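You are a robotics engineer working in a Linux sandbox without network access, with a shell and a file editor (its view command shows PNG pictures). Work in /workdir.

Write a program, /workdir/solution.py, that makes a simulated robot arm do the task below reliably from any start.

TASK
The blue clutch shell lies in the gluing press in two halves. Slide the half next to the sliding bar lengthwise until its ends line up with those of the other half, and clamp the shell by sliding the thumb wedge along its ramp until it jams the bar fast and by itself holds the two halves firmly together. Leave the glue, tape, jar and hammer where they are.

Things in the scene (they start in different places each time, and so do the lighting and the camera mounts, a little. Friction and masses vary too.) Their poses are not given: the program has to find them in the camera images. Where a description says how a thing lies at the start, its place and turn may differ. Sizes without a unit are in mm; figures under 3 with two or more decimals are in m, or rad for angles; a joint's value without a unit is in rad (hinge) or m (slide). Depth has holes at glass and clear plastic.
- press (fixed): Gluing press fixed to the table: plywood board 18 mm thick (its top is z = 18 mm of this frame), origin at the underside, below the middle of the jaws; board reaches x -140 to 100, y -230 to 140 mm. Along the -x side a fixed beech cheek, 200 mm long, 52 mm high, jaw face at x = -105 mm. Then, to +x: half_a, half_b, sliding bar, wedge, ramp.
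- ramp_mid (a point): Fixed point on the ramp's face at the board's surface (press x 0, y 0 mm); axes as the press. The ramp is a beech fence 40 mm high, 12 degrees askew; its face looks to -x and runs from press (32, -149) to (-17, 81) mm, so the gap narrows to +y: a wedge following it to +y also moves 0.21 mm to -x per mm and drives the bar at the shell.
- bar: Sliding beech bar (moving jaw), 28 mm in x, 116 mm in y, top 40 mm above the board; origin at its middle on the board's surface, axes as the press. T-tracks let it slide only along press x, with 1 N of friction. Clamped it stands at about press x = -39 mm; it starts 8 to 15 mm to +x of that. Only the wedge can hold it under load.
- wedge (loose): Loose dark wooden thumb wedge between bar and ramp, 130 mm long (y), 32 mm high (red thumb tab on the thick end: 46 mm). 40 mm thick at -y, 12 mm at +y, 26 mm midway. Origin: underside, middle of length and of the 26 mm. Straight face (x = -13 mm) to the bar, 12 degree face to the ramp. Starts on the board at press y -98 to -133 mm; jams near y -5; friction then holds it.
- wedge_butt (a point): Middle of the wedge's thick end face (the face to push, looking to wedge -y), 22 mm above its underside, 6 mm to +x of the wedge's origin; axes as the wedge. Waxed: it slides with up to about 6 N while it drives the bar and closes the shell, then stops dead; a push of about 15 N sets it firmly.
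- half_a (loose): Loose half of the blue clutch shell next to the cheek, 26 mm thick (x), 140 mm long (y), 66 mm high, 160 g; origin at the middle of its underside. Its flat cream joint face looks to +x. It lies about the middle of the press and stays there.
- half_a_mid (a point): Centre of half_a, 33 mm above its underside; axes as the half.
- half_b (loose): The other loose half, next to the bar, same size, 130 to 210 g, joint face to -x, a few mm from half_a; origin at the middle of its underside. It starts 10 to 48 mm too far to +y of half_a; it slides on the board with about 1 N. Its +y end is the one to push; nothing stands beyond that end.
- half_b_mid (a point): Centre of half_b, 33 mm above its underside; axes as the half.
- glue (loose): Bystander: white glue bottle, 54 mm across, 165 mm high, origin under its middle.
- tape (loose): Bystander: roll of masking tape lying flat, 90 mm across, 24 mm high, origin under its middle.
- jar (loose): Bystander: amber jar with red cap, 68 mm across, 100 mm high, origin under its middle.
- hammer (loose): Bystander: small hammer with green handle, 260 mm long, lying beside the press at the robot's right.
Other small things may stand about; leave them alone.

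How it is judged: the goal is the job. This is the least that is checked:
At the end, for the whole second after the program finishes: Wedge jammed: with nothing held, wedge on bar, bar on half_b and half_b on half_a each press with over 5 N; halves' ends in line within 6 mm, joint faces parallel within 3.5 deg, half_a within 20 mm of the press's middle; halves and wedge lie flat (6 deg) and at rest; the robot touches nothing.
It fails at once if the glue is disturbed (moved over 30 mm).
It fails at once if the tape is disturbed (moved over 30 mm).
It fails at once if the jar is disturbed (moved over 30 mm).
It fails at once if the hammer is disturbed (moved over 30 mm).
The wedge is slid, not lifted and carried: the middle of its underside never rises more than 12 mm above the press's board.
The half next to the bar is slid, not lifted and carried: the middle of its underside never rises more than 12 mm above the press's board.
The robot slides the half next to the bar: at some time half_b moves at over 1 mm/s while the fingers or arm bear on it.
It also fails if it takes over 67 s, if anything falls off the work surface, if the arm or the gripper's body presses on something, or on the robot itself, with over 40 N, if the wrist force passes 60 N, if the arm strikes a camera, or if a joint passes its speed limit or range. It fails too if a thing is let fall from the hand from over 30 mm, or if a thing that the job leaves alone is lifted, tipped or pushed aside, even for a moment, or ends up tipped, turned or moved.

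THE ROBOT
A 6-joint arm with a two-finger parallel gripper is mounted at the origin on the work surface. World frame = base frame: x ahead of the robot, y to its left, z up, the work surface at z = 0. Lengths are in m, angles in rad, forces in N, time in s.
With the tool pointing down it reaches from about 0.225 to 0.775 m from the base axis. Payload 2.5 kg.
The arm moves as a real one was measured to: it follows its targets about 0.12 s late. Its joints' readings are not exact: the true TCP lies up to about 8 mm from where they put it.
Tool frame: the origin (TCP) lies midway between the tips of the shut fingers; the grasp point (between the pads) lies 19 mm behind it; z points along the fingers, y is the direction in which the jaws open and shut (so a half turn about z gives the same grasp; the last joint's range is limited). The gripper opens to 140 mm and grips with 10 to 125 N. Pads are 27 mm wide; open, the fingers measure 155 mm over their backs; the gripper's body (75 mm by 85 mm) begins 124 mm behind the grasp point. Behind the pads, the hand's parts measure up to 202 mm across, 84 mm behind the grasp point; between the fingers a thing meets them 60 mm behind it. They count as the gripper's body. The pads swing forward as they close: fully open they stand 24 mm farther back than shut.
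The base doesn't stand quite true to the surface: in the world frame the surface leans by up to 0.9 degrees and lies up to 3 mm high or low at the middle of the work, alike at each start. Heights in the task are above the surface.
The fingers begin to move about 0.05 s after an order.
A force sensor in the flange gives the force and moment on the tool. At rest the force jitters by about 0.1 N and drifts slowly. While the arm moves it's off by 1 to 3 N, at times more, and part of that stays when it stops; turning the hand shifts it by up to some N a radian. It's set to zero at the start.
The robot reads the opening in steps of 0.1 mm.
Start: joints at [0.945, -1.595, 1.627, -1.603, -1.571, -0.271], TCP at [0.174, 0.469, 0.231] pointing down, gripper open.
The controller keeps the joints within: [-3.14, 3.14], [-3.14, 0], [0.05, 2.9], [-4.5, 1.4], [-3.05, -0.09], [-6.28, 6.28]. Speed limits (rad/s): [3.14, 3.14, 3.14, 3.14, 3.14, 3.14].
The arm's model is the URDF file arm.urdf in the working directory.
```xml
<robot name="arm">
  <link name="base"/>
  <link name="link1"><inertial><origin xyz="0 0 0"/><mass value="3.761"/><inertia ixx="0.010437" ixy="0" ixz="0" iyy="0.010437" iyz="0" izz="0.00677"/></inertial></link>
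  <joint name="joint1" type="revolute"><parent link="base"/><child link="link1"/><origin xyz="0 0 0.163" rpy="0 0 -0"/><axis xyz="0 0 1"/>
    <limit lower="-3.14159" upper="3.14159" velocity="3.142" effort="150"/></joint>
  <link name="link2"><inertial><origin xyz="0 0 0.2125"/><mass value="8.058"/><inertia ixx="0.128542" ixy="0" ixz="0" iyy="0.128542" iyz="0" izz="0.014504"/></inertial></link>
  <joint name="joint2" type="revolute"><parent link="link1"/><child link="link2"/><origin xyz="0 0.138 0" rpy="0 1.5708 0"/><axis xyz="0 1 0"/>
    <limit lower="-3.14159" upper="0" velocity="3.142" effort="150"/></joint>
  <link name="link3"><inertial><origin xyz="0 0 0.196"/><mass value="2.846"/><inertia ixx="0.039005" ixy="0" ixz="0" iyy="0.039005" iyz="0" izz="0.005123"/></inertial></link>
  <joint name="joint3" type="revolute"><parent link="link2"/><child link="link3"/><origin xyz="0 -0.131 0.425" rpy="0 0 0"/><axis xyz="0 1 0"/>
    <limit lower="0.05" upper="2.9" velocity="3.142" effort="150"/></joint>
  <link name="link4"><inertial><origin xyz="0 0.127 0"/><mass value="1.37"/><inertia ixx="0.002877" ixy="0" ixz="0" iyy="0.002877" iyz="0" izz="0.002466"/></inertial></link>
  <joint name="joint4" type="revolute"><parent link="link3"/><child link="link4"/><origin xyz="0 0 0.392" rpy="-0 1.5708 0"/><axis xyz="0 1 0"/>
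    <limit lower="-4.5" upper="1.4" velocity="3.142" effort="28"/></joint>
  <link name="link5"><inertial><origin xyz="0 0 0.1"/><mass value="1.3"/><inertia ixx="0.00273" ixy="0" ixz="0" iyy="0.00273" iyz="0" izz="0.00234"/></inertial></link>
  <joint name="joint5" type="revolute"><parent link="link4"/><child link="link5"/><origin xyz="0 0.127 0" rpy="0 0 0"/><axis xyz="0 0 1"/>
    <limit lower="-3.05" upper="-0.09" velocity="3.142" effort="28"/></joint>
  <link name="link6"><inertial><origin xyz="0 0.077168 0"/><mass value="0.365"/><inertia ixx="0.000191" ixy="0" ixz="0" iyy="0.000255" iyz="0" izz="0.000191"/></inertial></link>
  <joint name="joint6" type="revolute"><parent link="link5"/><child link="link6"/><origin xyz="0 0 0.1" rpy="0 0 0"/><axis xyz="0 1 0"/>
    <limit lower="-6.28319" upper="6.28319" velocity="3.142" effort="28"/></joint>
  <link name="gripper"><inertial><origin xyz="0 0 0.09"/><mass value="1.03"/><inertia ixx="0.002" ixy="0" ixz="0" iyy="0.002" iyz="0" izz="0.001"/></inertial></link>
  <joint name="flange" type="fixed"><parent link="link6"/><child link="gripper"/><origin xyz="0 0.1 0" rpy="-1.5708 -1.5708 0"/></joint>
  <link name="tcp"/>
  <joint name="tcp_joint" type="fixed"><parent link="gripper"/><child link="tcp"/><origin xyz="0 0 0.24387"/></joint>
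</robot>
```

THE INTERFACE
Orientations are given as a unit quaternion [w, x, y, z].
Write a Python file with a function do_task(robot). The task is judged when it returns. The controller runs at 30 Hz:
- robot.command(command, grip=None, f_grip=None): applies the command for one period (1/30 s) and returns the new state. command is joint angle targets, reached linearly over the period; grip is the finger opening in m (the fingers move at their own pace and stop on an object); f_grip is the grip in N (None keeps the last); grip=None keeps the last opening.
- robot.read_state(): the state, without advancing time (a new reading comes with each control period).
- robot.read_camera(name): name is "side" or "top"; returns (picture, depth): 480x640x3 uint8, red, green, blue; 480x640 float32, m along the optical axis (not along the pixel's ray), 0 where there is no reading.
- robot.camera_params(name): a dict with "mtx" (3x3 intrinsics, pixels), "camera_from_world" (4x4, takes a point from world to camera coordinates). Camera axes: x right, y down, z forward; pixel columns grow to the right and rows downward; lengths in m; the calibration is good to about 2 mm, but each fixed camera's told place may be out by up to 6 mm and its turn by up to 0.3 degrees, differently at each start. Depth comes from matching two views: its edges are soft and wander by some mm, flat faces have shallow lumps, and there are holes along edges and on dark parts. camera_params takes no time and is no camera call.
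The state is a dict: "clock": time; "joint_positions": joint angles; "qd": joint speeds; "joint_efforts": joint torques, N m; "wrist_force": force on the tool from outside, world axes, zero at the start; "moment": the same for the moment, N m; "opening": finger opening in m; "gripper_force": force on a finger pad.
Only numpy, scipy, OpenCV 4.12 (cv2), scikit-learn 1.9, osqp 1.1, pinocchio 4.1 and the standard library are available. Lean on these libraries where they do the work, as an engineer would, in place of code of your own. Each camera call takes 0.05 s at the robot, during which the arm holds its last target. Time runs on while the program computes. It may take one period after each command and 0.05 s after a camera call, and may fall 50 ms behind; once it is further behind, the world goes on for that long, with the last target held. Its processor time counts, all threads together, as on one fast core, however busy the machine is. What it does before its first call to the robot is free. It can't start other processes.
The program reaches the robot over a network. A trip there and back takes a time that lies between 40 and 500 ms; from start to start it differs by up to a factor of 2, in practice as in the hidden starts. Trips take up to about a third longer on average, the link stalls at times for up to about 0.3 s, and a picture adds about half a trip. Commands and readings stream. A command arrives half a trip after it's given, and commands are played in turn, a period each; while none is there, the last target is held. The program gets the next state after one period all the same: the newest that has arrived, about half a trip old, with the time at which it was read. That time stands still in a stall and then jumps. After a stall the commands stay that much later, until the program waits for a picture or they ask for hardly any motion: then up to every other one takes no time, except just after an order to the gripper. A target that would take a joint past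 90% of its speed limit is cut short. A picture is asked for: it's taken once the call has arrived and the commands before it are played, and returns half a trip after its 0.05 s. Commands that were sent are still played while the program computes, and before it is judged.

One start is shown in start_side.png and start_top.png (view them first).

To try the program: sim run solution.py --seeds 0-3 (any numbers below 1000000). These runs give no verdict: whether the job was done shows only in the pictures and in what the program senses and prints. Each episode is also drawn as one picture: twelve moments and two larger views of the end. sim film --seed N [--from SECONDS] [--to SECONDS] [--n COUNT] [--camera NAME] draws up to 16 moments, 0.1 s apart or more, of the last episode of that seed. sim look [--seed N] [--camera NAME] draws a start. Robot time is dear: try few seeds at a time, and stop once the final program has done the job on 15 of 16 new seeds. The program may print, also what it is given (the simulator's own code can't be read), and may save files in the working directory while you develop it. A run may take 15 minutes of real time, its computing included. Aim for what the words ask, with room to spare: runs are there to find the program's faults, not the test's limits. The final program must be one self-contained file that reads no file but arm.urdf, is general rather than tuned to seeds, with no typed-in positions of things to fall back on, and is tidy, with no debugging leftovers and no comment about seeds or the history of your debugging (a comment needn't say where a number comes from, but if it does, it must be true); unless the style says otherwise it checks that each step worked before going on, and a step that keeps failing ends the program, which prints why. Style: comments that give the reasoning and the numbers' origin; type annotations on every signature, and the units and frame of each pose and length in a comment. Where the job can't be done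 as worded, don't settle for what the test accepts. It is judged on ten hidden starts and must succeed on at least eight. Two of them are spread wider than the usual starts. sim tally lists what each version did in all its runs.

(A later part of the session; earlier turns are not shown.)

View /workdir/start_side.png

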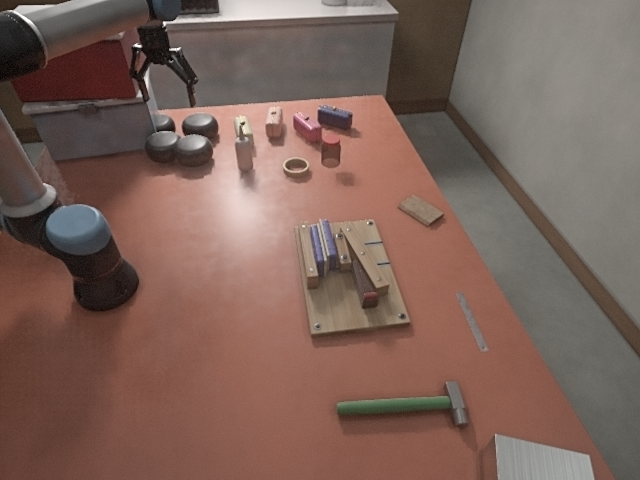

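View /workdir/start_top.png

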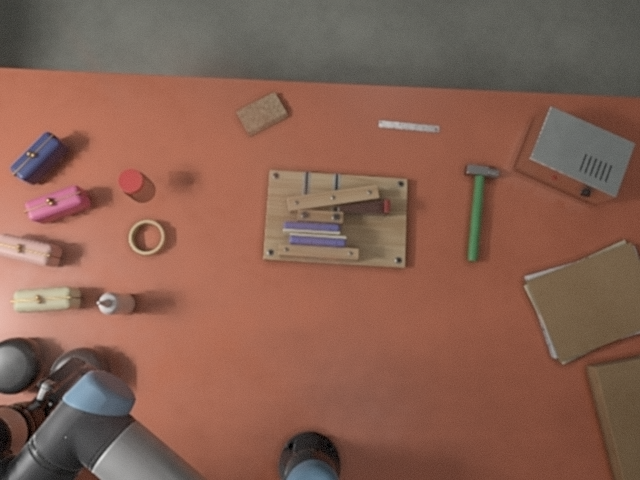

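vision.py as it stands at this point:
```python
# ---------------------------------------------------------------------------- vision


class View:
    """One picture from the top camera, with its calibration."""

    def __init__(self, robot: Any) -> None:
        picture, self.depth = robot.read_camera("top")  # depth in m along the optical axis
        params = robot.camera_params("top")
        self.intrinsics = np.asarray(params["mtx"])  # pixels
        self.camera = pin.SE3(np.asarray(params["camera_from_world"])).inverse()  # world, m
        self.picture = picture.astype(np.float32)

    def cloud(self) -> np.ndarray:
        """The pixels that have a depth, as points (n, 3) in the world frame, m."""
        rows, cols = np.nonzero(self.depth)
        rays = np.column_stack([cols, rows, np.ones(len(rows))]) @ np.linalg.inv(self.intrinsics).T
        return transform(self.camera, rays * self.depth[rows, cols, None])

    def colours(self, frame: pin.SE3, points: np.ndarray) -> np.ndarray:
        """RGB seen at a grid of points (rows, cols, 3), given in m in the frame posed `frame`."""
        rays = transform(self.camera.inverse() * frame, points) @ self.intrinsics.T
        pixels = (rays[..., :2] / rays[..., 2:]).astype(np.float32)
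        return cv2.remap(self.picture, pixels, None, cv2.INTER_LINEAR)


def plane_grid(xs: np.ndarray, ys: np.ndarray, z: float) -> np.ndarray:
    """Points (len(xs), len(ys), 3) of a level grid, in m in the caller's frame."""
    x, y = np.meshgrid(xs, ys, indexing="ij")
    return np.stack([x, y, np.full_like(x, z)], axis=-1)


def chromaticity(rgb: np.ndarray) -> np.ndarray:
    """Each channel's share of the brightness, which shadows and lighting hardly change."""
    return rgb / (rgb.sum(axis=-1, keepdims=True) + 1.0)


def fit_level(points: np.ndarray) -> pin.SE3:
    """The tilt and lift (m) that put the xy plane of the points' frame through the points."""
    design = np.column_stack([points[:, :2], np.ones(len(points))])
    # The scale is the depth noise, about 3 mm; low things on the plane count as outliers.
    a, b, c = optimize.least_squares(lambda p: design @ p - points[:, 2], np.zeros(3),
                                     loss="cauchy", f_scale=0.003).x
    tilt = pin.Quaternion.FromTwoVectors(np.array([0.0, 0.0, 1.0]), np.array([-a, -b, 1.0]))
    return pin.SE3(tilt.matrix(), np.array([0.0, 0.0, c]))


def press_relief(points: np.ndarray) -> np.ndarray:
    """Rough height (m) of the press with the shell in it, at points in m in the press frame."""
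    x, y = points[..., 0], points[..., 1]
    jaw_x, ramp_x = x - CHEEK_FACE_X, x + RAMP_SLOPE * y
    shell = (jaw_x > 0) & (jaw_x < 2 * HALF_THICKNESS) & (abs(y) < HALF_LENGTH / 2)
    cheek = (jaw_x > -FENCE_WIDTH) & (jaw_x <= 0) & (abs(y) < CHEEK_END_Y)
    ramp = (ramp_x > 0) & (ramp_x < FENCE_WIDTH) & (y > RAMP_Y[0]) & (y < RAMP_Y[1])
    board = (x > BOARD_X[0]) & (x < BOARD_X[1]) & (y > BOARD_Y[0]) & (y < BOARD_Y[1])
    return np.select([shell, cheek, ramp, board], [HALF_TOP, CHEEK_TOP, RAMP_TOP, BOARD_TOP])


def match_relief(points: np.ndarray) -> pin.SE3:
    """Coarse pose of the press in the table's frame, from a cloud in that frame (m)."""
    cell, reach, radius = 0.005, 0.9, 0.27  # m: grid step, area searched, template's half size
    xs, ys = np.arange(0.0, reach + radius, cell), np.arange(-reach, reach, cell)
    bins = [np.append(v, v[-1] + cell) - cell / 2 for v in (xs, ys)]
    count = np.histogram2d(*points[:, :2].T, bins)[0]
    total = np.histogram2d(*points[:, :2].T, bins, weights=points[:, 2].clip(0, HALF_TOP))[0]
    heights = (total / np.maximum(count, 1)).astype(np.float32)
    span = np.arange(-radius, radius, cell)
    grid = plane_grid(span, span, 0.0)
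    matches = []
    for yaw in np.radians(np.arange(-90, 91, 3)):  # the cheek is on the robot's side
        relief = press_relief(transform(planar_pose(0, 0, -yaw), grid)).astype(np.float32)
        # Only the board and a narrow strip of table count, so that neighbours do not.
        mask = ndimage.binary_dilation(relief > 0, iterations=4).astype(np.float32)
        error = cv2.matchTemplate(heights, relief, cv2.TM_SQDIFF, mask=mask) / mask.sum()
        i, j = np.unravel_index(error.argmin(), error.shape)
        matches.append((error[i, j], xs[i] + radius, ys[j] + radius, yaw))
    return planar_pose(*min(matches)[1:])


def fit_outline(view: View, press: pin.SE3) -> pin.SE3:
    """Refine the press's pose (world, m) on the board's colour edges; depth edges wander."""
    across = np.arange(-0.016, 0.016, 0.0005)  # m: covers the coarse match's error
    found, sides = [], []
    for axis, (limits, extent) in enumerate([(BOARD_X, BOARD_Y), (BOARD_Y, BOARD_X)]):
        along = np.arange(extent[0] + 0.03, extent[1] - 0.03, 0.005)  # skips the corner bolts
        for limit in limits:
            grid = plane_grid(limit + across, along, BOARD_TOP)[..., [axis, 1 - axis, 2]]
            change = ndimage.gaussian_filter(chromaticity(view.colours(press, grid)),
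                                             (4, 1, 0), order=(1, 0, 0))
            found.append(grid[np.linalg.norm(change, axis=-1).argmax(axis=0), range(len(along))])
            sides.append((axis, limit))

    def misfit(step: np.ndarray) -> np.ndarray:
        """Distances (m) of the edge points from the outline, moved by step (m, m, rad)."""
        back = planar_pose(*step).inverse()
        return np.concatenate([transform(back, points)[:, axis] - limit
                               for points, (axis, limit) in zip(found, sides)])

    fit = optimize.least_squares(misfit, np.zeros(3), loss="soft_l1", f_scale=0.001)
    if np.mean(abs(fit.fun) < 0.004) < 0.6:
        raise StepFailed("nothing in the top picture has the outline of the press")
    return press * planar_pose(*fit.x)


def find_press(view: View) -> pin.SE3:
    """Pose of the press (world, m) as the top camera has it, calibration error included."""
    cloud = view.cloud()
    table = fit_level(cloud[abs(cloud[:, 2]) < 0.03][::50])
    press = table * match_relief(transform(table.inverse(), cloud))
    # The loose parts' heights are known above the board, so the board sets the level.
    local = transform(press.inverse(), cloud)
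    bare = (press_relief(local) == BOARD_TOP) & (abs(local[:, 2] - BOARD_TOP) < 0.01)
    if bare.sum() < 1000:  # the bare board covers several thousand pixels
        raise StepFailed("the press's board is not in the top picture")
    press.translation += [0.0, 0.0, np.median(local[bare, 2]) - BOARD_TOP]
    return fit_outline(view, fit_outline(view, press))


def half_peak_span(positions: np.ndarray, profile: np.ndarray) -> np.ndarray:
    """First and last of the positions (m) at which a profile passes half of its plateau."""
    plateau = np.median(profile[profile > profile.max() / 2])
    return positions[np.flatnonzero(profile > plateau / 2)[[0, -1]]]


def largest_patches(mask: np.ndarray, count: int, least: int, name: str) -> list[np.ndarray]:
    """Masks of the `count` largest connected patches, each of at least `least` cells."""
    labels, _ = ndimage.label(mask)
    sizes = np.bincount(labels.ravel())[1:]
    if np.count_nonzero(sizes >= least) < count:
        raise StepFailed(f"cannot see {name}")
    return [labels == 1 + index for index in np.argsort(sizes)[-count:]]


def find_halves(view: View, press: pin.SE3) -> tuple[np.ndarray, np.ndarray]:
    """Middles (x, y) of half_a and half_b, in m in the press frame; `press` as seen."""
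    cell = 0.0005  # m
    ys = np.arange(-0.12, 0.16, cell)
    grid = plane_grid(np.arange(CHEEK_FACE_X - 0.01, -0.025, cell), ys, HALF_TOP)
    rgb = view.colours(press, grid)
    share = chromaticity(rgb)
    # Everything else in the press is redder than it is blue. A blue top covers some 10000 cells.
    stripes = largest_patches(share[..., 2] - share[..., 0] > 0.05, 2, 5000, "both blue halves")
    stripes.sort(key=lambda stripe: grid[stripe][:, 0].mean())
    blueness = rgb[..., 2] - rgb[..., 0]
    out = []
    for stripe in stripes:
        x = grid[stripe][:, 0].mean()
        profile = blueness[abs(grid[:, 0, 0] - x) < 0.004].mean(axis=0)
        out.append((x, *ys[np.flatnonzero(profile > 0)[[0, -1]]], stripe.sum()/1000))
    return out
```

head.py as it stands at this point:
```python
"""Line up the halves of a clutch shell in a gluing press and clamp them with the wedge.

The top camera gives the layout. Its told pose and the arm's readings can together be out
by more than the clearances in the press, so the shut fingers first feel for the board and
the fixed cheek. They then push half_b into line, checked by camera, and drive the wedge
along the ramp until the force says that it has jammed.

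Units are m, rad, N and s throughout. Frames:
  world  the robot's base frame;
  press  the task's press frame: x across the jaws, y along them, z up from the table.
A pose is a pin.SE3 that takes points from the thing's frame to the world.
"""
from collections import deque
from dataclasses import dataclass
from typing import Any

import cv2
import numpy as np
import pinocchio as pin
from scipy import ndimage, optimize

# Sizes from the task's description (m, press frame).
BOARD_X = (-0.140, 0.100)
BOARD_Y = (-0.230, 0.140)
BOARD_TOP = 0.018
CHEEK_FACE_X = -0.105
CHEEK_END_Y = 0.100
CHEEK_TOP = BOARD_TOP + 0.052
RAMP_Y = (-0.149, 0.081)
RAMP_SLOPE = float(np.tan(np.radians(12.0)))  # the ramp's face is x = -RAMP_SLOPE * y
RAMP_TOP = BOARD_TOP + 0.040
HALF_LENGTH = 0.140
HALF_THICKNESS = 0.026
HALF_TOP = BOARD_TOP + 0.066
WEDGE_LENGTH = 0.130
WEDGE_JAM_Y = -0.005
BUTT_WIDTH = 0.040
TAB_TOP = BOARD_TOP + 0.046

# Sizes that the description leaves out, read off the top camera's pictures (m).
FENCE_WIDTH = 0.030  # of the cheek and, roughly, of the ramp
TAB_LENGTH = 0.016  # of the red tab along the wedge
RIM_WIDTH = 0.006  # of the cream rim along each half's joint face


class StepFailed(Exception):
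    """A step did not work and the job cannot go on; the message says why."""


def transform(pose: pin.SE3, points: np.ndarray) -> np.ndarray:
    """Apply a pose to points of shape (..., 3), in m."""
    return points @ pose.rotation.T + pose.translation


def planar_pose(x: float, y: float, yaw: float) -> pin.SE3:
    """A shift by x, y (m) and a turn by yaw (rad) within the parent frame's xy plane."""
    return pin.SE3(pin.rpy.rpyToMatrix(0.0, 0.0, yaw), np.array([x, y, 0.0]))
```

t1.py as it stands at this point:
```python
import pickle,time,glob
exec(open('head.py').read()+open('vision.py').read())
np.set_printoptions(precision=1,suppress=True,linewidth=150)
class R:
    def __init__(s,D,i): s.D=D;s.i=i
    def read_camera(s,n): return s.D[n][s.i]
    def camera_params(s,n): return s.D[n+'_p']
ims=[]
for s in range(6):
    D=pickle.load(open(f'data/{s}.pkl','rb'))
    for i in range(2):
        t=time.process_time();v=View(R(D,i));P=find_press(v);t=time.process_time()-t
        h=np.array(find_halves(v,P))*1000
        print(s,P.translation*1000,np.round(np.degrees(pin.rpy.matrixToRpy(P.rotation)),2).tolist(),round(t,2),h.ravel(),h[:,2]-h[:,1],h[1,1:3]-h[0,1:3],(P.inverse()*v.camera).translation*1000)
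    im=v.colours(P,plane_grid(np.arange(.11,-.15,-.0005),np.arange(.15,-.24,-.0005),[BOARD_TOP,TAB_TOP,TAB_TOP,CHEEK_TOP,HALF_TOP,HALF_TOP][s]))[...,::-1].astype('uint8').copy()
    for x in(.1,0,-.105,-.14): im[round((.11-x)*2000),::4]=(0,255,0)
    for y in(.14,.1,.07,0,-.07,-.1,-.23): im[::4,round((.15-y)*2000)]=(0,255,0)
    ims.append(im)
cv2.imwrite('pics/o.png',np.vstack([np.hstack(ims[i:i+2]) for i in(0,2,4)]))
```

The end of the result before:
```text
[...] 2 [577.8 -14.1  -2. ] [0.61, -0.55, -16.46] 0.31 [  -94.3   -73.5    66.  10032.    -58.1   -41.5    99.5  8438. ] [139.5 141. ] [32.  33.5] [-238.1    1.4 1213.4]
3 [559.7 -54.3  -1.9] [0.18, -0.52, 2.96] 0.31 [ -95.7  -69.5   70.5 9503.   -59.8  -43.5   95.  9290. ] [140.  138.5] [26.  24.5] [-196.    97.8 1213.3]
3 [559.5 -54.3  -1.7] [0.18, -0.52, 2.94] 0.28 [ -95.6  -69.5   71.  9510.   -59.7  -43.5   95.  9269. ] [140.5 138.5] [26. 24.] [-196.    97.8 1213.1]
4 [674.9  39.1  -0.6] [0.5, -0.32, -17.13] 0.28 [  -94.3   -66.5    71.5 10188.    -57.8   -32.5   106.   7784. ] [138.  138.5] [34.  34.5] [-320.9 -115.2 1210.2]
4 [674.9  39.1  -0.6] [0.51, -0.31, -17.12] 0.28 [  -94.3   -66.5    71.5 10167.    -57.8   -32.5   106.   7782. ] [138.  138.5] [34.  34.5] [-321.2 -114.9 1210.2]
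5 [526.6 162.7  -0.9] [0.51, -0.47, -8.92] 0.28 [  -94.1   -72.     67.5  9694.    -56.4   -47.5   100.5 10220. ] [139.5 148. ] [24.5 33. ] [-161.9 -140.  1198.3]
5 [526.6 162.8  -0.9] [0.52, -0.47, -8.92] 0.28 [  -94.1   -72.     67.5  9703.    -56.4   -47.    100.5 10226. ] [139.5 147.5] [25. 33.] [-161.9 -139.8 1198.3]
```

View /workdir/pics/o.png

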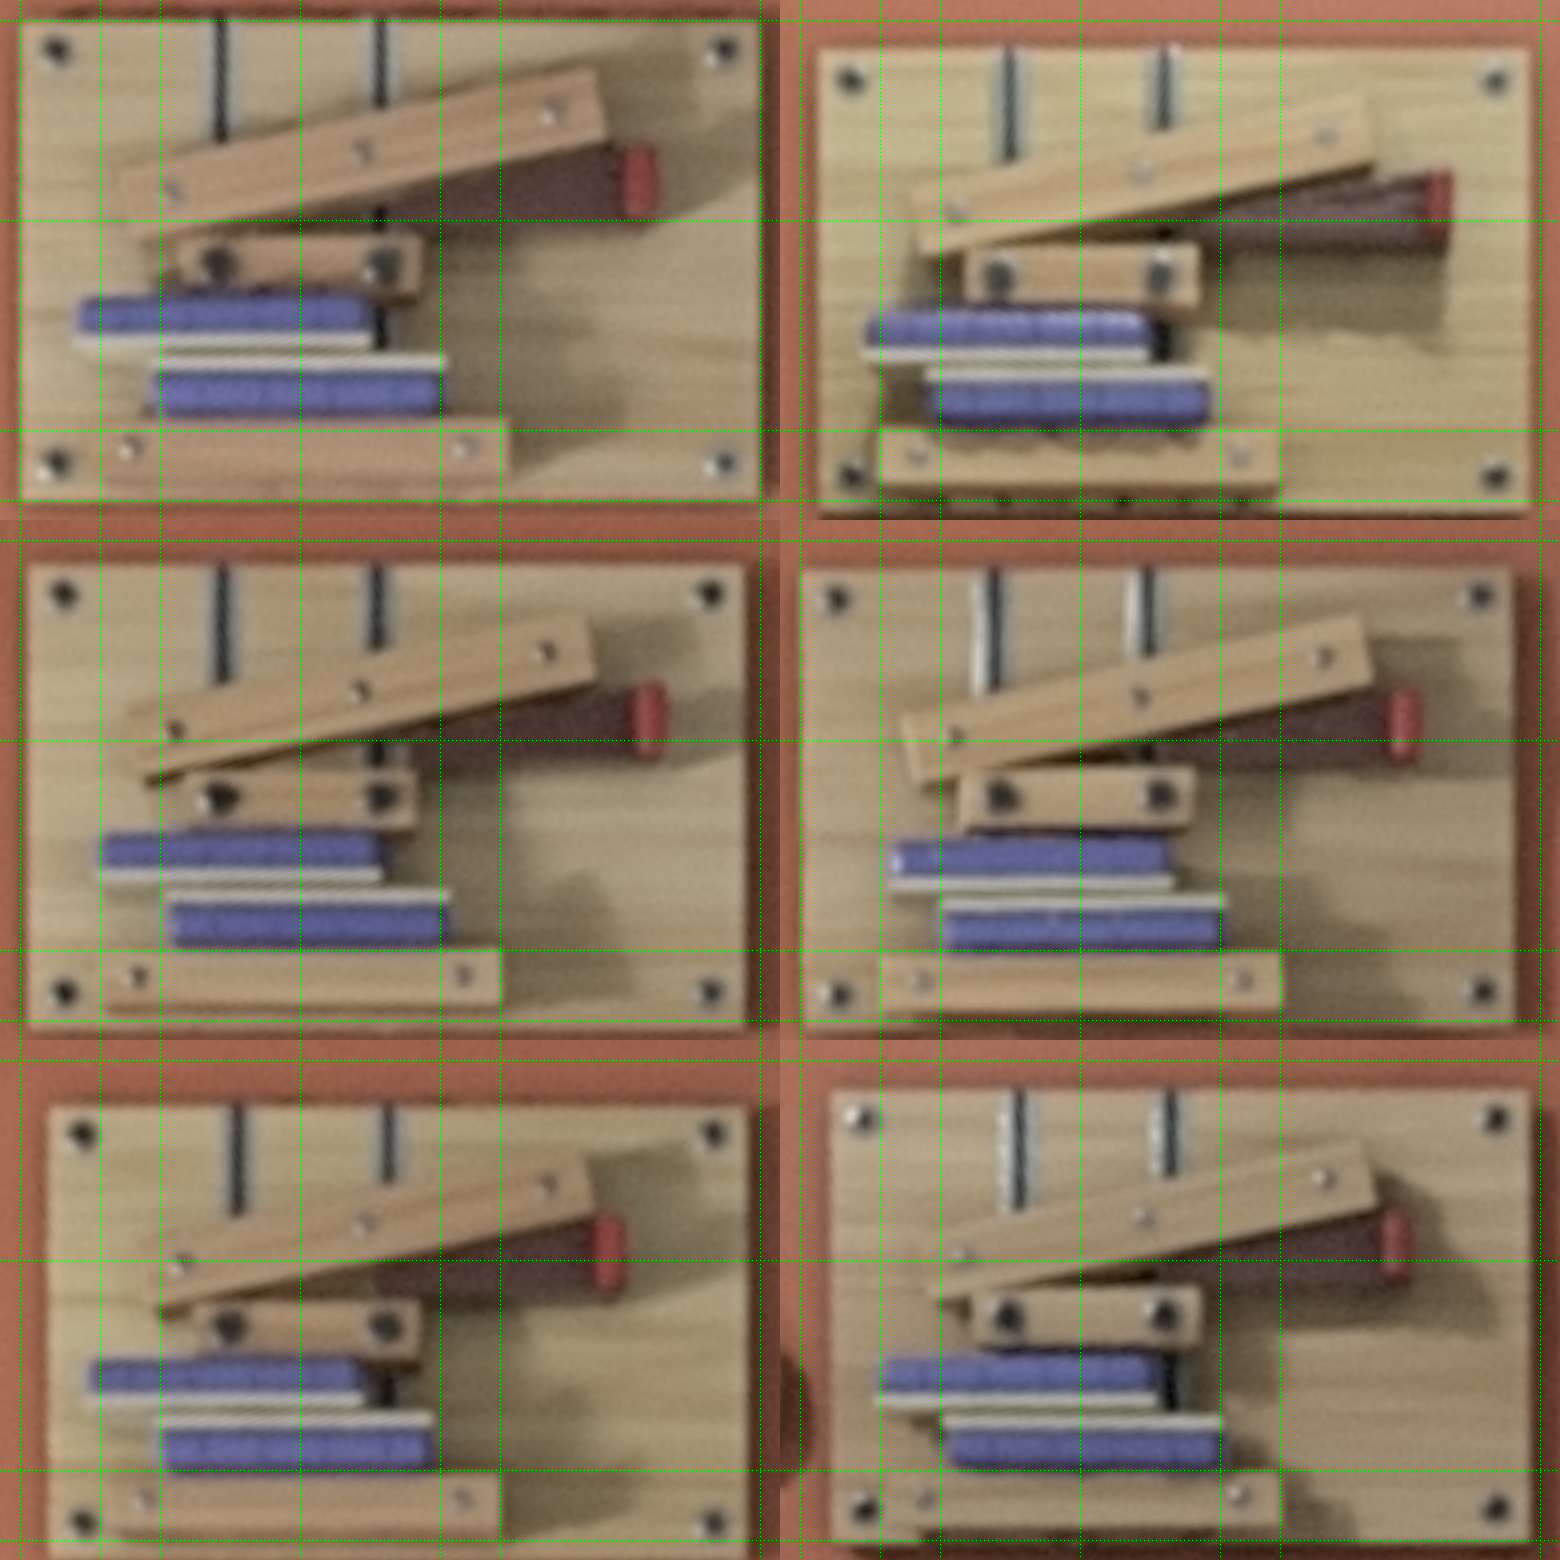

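```bash
cd /workdir; python - <<'E'
s=open('vision.py').read()
s=s[:s.index("    out = []\n")]+'''    middles = []
    for stripe, rim_side in zip(stripes, (1, -1)):
        x = grid[stripe][:, 0].mean()
        profile = blueness[abs(grid[:, 0, 0] - x) < 0.004].mean(axis=0)
        y = half_peak_span(ys, profile).mean()
        middles.append(np.array([x + rim_side * RIM_WIDTH / 2, y]))
    return middles[0], middles[1]


def find_butt(view: View, press: pin.SE3) -> np.ndarray:
    """Middle (x, y) of the wedge's thick end face, in m in the press frame; `press` as seen."""
    cell = 0.001  # m
    # The strip along the ramp's face in which the wedge travels; it leaves out the red table.
    grid = plane_grid(np.arange(-0.065, 0.005, cell), np.arange(-0.215, -0.03, cell), TAB_TOP)
    grid[..., 0] -= RAMP_SLOPE * grid[..., 1]
    share = chromaticity(view.colours(press, grid))
    # Wood and table are orange, with green between red and blue; the tab is a pure red.
    redness = share[..., 0] - 2 * share[..., 1] + share[..., 2]
    (tab,) = largest_patches(redness > 0.22, 1, 200, "the wedge's red tab")
    print("tab",tab.sum(),np.ptp(grid[tab],axis=0)*1000,np.percentile(redness[tab],[10,50,90])*100,np.percentile(redness[~ndimage.binary_dilation(tab,iterations=4)],[50,90,99.9])*100)
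    return grid[tab][:, :2].mean(axis=0) - [0.0, TAB_LENGTH / 2]


'''
s=s.replace("        y = half_peak_span","        print(half_peak_span(ys, profile)*1000,np.ptp(half_peak_span(ys, profile)))\n        y = half_peak_span")
s=s.replace("jaw_x > -FENCE_WIDTH","jaw_x > -CHEEK_WIDTH").replace("ramp_x < FENCE_WIDTH","ramp_x < RAMP_WIDTH")
open('vision.py','w').write(s)
s=open('head.py').read()
s=s.replace("FENCE_WIDTH = 0.030  # of the cheek and, roughly, of the ramp","CHEEK_WIDTH = 0.028\nRAMP_WIDTH = 0.036").replace("TAB_LENGTH = 0.016","TAB_LENGTH = 0.014")
open('head.py','w').write(s)
s=open('t1.py').read()
s=s[:s.index('ims=[]')]+'''
for s in range(6):
    D=pickle.load(open(f'data/{s}.pkl','rb'))
    v=View(R(D,0));P=find_press(v)
    print(s,np.ravel(find_halves(v,P))*1000,find_butt(v,P)*1000, 100*chromaticity(v.colours(P,plane_grid(np.arange(0,.03,.001),np.arange(-.26,-.232,.001),BOARD_TOP))).mean(0)[::4]@[1,-2,1])
'''
open('t2.py','w').write(s)
E
python t2.py
cat > arm.py <<'E'
# ---------------------------------------------------------------------------- motion

PERIOD = 1 / 30  # s, the controller's
X, Y, Z = np.eye(3)


class Arm:
    """Moves the shut fingers, pointing down, to TCP positions given in the press frame (m).

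    The pads' 27 mm width lies along press y: both pushes then load the fingers across
    their hinges, where they are stiff, and the narrow side passes between bar and ramp.
    """

    def __init__(self, robot: Any, model: pin.Model, press: pin.SE3) -> None:
        self.robot = robot
        self.model, self.data = model, model.createData()
        self.tcp_frame = model.getFrameId("tcp")
        self.press = press.copy()  # world, m; touch corrects it to suit the arm's readings
        self.state = robot.read_state()
        self.joints = np.array(self.state["joint_positions"])  # last targets, rad
        # Tool axes in the world frame: of the two equivalent turns, the one nearer the start.
        turns = [press.rotation @ np.column_stack([s * Y, s * X, -Z]) for s in (1, -1)]
        start = self.tool_pose(self.joints).rotation
        self.rotation = max(turns, key=lambda turn: np.trace(start.T @ turn))

    def tool_pose(self, joints: np.ndarray) -> pin.SE3:
        """Pose of the TCP (world, m) for joint angles in rad."""
        pin.framesForwardKinematics(self.model, self.data, joints)
        return self.data.oMf[self.tcp_frame].copy()

    def target(self) -> np.ndarray:
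        """Where the TCP was last told to go (press frame, m)."""
        return self.press.actInv(self.tool_pose(self.joints).translation)

    def position(self) -> np.ndarray:
        """Where the newest reading has the TCP (press frame, m)."""
        return self.press.actInv(self.tool_pose(self.state["joint_positions"]).translation)

    def force(self) -> np.ndarray:
        """The newest reading of the force on the tool (press axes, N)."""
        return self.press.rotation.T @ self.state["wrist_force"]

    def step(self, point: np.ndarray, rotation: np.ndarray | None = None) -> None:
        """Command a nearby TCP position (press frame, m) and tool axes (world) for one period."""
        goal = pin.SE3(self.rotation if rotation is None else rotation, self.press.act(point))
        joints = self.joints.copy()
        for _ in range(10):  # Newton steps from the last target, which keep the arm's posture
            error = pin.log6(self.tool_pose(joints).actInv(goal)).vector
            if np.linalg.norm(error) < 1e-6:
                break
            jacobian = pin.computeFrameJacobian(self.model, self.data, joints, self.tcp_frame)
            joints += np.linalg.solve(jacobian, error)
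        else:
            raise StepFailed(f"the arm cannot reach {goal.translation.round(3)} m")
        if np.any((joints < self.model.lowerPositionLimit) | (joints > self.model.upperPositionLimit)):
            raise StepFailed(f"{goal.translation.round(3)} m lies beyond a joint's range")
        self.joints = joints
        self.state = self.robot.command(joints, grip=0.0, f_grip=60.0)

    def hold(self, duration: float) -> np.ndarray:
        """Keep the target for `duration` (s); returns the median force (press axes, N)."""
        point, forces = self.target(), []
        for _ in range(round(duration / PERIOD)):
            self.step(point)
            forces.append(self.force())
        return np.median(forces, axis=0)

    def move(self, point: np.ndarray, speed: float = 0.25) -> None:
        """Go straight to a point (press frame, m) at a mean `speed` (m/s), with minimum jerk."""
        start, rotation = self.target(), self.tool_pose(self.joints).rotation
        turn = pin.log3(rotation.T @ self.rotation)
        distance = np.linalg.norm(point - start)
        # Short moves are held to about 2 m/s^2 instead, and turns to a mean of 1 rad/s.
        duration = max(distance / speed, np.sqrt(3 * distance), np.linalg.norm(turn), PERIOD)
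        for t in np.linspace(0, 1, int(np.ceil(duration / PERIOD)) + 1)[1:]:
            share = t**3 * (10 - 15 * t + 6 * t**2)
            self.step(start + share * (point - start), rotation @ pin.exp3(share * turn))
E
cat > probe_main.py <<'E'

def do_task(robot):
    import pickle
    model=pin.buildModelFromUrdf("arm.urdf")
    v=View(robot);P=find_press(v)
    arm=Arm(robot,model,P)
    print(arm.tool_pose(arm.joints))
    log=[];st=arm.step
    def step(*a):
        st(*a);log.append(np.r_[arm.state['clock'],arm.target()*1000,arm.position()*1000,arm.force(),arm.state['opening']*1000])
    arm.step=step
    def touch(d,n):
        arm.hold(.4);f0=arm.hold(.2);p=arm.target();k=len(log)
        for i in range(int(n/.008*30)):
            p=p+d*.008/30;arm.step(p)
            if (f0-arm.force())@d>6:break
        j=len(log)
        arm.hold(.5)
        np.set_printoptions(precision=2,suppress=True,linewidth=150)
        print(np.array(log[k-18:j-8:8]+log[j-8:j+8]+log[-1:]))
    arm.move(np.array([-.1,-.15,.23]))
    arm.move(np.array([-.1,-.15,.04]))
    touch(-Z,.04)
    arm.move(np.array([-.119,-.135,.04]))
    touch(Y,.04)
    arm.move(arm.target()-.008*Y)
    pickle.dump([robot.read_camera(n)[0] for n in("side","top")],open('/workdir/data/g.pkl','wb'))
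    arm.move(arm.target()+.042*X)
    arm.move(arm.target()+.026*Y)
    touch(-X,.04)
    arm.move(arm.target()+.01*X)
E
cat head.py vision.py arm.py probe_main.py > probe.py; sim run probe.py --seeds 0
```

```text
[-64.   66.5] 0.13050000000000012
[-29.5 101. ] 0.13050000000000012
seed 0: ran (20.93 s, 0.32 s of it while the program computed)
  peaks (forces smoothed over 0.04 s; joint_speed as a share of its limit): {'wrist_N': 49.86, 'joint_speed': 0.45}
  printed:
      R =
          0.3474     0.937717  1.39923e-05
        0.937717      -0.3474 -1.34368e-05
    -7.73902e-06  1.77888e-05           -1
      p = 0.173702 0.468865 0.231193
    
    [[   3.95 -100.   -150.     40.   -100.06 -150.     57.68   -0.39    0.37   -2.47    0.  ]
     [   4.22 -100.   -150.     40.   -100.09 -149.98   40.17    0.09    0.1     0.2     0.  ]
     [   4.48 -100.   -150.     40.   -100.   -150.     40.     -0.25    0.27    0.01    0.  ]
     [   4.75 -100.   -150.     38.13  -99.98 -150.     39.65    0.03   -0.22    0.53    0.  ]
     [   5.03 -100.   -150.     36.   -100.   -150.     37.57   -0.64    0.04   -0.14    0.  ]
     [   5.28 -100.   -150.     33.87  -99.99 -150.     35.5    -0.1    -0.19    0.19    0.  ]
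     [   5.56 -100.   -150.     31.73 -100.   -150.     33.3    -0.06   -0.04    0.41    0.  ]
     [   5.83 -100.   -150.     29.6  -100.   -150.     31.17   -0.3    -0.01    0.05    0.  ]
     [   6.08 -100.   -150.     27.47 -100.   -150.     29.1    -0.36    0.62   -0.26    0.  ]
     [   6.35 -100.   -150.     25.33 -100.   -150.     26.96   -0.16    0.47    0.47    0.  ]
     [   6.62 -100.   -150.     23.2  -100.   -150.01   24.77   -0.79    0.      0.51    0.  ]
     [   6.88 -100.   -150.     21.07 -100.   -150.     22.7    -0.66    0.42    0.17    0.  ]
     [   7.15 -100.   -150.     18.93  -99.99 -150.     20.57   -0.74    0.12    0.36    0.  ]
     [   7.42 -100.   -150.     16.8  -100.   -150.     18.36   -0.38    0.     -0.25    0.  ]
     [   7.68 -100.   -150.     14.67 -100.   -150.01   16.3    -0.25    0.27    0.26    0.  ]
     [   7.95 -100.   -150.     12.53 -100.   -150.     14.16   -0.04    0.43    0.17    0.  ]
     [   8.22 -100.   -150.     10.4  -100.   -150.     12.03   -0.45    0.03    0.66    0.  ]
     [   8.26 -100.   -150.     10.13 -100.   -150.     11.7     0.21    0.16    0.6     0.  ]
     [   8.28 -100.   -150.      9.87 -100.   -150.     11.5    -0.44    0.02    0.4     0.  ]
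     [   8.32 -100.   -150.      9.6  -100.   -150.     11.23   -0.44    0.21    0.74    0.  ]
     [   8.35 -100.   -150.      9.33 -100.   -150.     10.96   -0.49   -0.53    1.19    0.  ]
     [   8.39 -100.   -150.      9.07 -100.   -150.     10.63   -0.52   -0.44    0.73    0.  ]
     [   8.42 -100.   -150.      8.8  -100.   -150.     10.43   -0.51   -0.03    0.63    0.  ]
     [   8.46 -100.   -150.      8.53 -100.   -150.     10.1    -0.32    0.15    0.61    0.  ]
     [   8.48 -100.   -150.      8.27  -99.99 -150.      9.92   -2.93    0.75   10.74    0.  ]
     [   8.52 -100.   -150.      8.27  -99.88 -150.03    9.87   -7.35    1.8    17.99    0.  ]
     [   8.55 -100.   -150.      8.27  -99.84 -150.04    9.82  -10.85    2.74   25.53    0.  ]
     [   8.58 -100.   -150.      8.27  -99.8  -150.05    9.77  -13.98    3.93   32.76    0.  ]
     [   8.62 -100.   -150.      8.27  -99.76 -150.06    9.73  -17.01    3.72   39.6     0.  ]
     [   8.66 -100.   -150.      8.27  -99.73 -150.07    9.7   -19.21    4.6    43.27    0.  ]
     [   8.69 -100.   -150.      8.27  -99.72 -150.06    9.7   -19.98    4.88   44.9     0.  ]
     [   8.72 -100.   -150.      8.27  -99.71 -150.07    9.7   -20.03    4.81   45.32    0.  ]
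     [   8.75 -100.   -150.      8.27  -99.7  -150.07    9.7   -20.45    4.83   45.22    0.  ]
     [   8.98 -100.   -150.      8.27  -99.7  -150.08    9.69  -20.72    4.76   45.88    0.  ]]
    [[   9.38 -119.   -135.     40.   -110.97 -141.38   26.43   -0.29    0.06   -0.24    0.  ]
     [   9.65 -119.   -135.     40.   -118.73 -135.11   39.88   -0.09   -0.85   -0.09    0.  ]
     [   9.92 -119.   -135.     40.   -118.99 -135.     40.     -0.03   -0.62   -0.26    0.  ]
     [  10.18 -119.   -133.13   40.   -119.   -134.6    40.      0.24   -0.49   -0.57    0.  ]
     [  10.45 -119.   -131.     40.   -119.   -132.63   40.     -0.27   -0.05   -0.55    0.  ]
     [  10.72 -119.   -128.87   40.   -119.   -130.5    40.     -0.07   -0.4     0.51    0.  ]
     [  10.98 -119.   -126.73   40.   -119.   -128.37   40.      0.09   -0.15   -0.34    0.  ]
     [  11.25 -119.   -124.6    40.   -119.   -126.24   40.     -0.49   -0.69   -0.58    0.  ]
     [  11.53 -119.   -122.47   40.   -119.   -124.03   40.     -0.47   -0.52   -0.49    0.  ]
     [  11.78 -119.   -120.33   40.   -119.   -121.97   40.      0.48   -0.29   -0.24    0.  ]
     [  12.05 -119.   -118.2    40.   -118.99 -119.83   40.01   -0.35   -0.53   -0.69    0.  ]
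     [  12.32 -119.   -116.07   40.   -119.   -117.7    40.     -0.41   -0.04   -0.5     0.  ]
     [  12.58 -119.   -113.93   40.   -119.   -115.57   40.      0.01    0.08   -0.19    0.  ]
     [  12.62 -119.   -113.67   40.   -119.   -115.3    40.     -0.07   -0.11    0.05    0.  ]
     [  12.65 -119.   -113.4    40.   -119.   -115.04   40.     -0.05   -0.02    0.02    0.  ]
     [  12.69 -119.   -113.13   40.   -119.   -114.7    40.     -0.33   -0.28   -0.31    0.  ]
     [  12.72 -119.   -112.87   40.   -119.   -114.62   40.01   -0.4    -2.8    -1.06    0.  ]
     [  12.75 -119.   -112.6    40.   -119.   -114.57   40.02   -0.44   -4.82   -0.73    0.  ]
     [  12.78 -119.   -112.33   40.   -119.   -114.52   40.03   -0.27   -6.32   -1.08   -0.  ]
     [  12.82 -119.   -112.07   40.   -119.01 -114.46   40.03   -0.14   -8.14   -1.93   -0.  ]
     [  12.86 -119.   -112.07   40.   -119.01 -114.41   40.04   -0.21  -10.48   -2.12   -0.  ]
     [  12.88 -119.   -112.07   40.   -119.01 -114.37   40.05   -0.18  -11.62   -1.93   -0.  ]
     [  12.92 -119.   -112.07   40.   -119.01 -114.32   40.06   -0.26  -13.78   -2.55   -0.  ]
     [  12.95 -119.   -112.07   40.   -119.01 -114.29   40.07   -0.38  -15.42   -2.85   -0.  ]
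     [  12.99 -119.   -112.07   40.   -119.01 -114.25   40.08    0.01  -16.66   -2.48   -0.  ]
     [  13.03 -119.   -112.07   40.   -119.01 -114.24   40.08   -0.05  -17.37   -3.     -0.  ]
     [  13.05 -119.   -112.07   40.   -119.01 -114.23   40.08   -0.14  -17.36   -2.88   -0.  ]
     [  13.08 -119.   -112.07   40.   -119.   -114.23   40.08   -0.15  -17.4    -2.63   -0.  ]
     [  13.32 -119.   -112.07   40.   -119.01 -114.23   40.08    0.19  -17.82   -2.84   -0.  ]]
    [[  14.53  -77.    -94.07   40.    -77.12 -108.59   39.93    0.04   -0.28    0.29   -0.  ]
     [  14.81  -77.    -94.07   40.    -77.01  -94.26   40.      0.01    0.05   -0.07    0.  ]
     [  15.07  -77.    -94.07   40.    -77.    -94.07   40.     -0.33   -0.27   -0.41    0.  ]
     [  15.33  -78.87  -94.07   40.    -77.35  -94.11   40.     -0.1    -0.23   -0.33    0.  ]
     [  15.6   -81.    -94.07   40.    -79.37  -94.07   40.      0.33   -0.96   -0.07   -0.  ]
     [  15.88  -83.13  -94.07   40.    -81.56  -94.07   40.     -0.05    0.07    0.03   -0.  ]
     [  16.13  -85.27  -94.07   40.    -83.64  -94.07   40.     -0.23    0.1    -0.2    -0.  ]
     [  16.4   -87.4   -94.07   40.    -85.77  -94.07   40.     -0.49   -0.46   -0.19   -0.  ]
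     [  16.67  -89.53  -94.07   40.    -87.4   -94.07   40.      0.1     0.41   -0.26   -0.  ]
     [  16.93  -91.67  -94.07   40.    -89.44  -94.07   40.      0.82   -0.13   -0.27   -0.  ]
     [  17.21  -93.8   -94.07   40.    -91.63  -94.07   40.      0.36    0.22   -0.48   -0.  ]
     [  17.47  -95.93  -94.07   40.    -93.69  -94.07   40.01    0.5    -0.98   -0.29   -0.  ]
     [  17.73  -98.07  -94.07   40.    -95.83  -94.06   40.     -0.33    0.08   -0.9    -0.  ]
     [  18.   -100.2   -94.07   40.    -97.96  -94.07   40.      0.17    0.52    0.2    -0.  ]
     [  18.27 -102.33  -94.07   40.   -100.1   -94.07   40.01    0.04    0.11   -0.56   -0.  ]
     [  18.54 -104.47  -94.07   40.   -102.3   -94.06   40.      0.38    0.02    0.41   -0.  ]
     [  18.61 -105.    -94.07   40.   -102.83  -94.07   40.01    0.05   -0.35   -0.04   -0.  ]
     [  18.64 -105.27  -94.07   40.   -103.1   -94.07   40.     -0.27   -0.14    0.16   -0.  ]
     [  18.67 -105.53  -94.07   40.   -103.31  -94.07   39.99   -0.18   -0.05   -0.38   -0.  ]
     [  18.7  -105.8   -94.07   40.   -103.57  -94.07   40.      0.42    0.02   -0.39   -0.  ]
     [  18.73 -106.07  -94.07   40.   -103.83  -94.07   40.     -0.11    0.41   -0.11   -0.  ]
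     [  18.77 -106.33  -94.07   40.   -104.05  -94.06   40.03    3.35   -0.12   -3.78   -0.  ]
     [  18.8  -106.6   -94.07   40.   -104.13  -94.06   40.05    5.39   -0.02   -6.05   -0.  ]
     [  18.83 -106.87  -94.07   40.   -104.23  -94.06   40.06    7.91    0.12   -8.47   -0.  ]
     [  18.87 -106.87  -94.07   40.   -104.32  -94.06   40.06   11.11   -0.12  -11.19   -0.  ]
     [  18.91 -106.87  -94.07   40.   -104.44  -94.06   40.07   14.7    -0.27  -14.54   -0.  ]
     [  18.93 -106.87  -94.07   40.   -104.51  -94.05   40.07   16.46   -0.27  -16.69   -0.  ]
     [  18.98 -106.87  -94.07   40.   -104.62  -94.05   40.08   19.39   -0.75  -19.92   -0.  ]
     [  19.   -106.87  -94.07   40.   -104.69  -94.05   40.09   21.71   -0.96  -21.78   -0.  ]
     [  19.03 -106.87  -94.07   40.   -104.78  -94.05   40.09   24.48   -0.54  -24.72   -0.  ]
     [  19.07 -106.87  -94.07   40.   -104.83  -94.05   40.1    26.49   -0.47  -26.59   -0.  ]
     [  19.1  -106.87  -94.07   40.   -104.87  -94.05   40.1    28.01   -0.24  -27.47   -0.  ]
     [  19.34 -106.87  -94.07   40.   -104.91  -94.05   40.09   28.91    0.08  -28.29   -0.  ]]
seed 0 drawn, picture: /workdir/pics/film_7_0.png
1 run
Traceback (most recent call last):
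  File "/workdir/t2.py", line 12, in <module>
    print(s,np.ravel(find_halves(v,P))*1000,find_butt(v,P)*1000, 100*chromaticity(v.colours(P,plane_grid(np.arange(0,.03,.001),np.arange(-.26,-.232,.001),BOARD_TOP))).mean(0)[::4]@[1,-2,1])
                                            ~~~~~~~~~^^^^^
  File "<string>", line 224, in find_butt
  File "<string>", line 190, in largest_patches
StepFailed: cannot see the wedge's red tab
```

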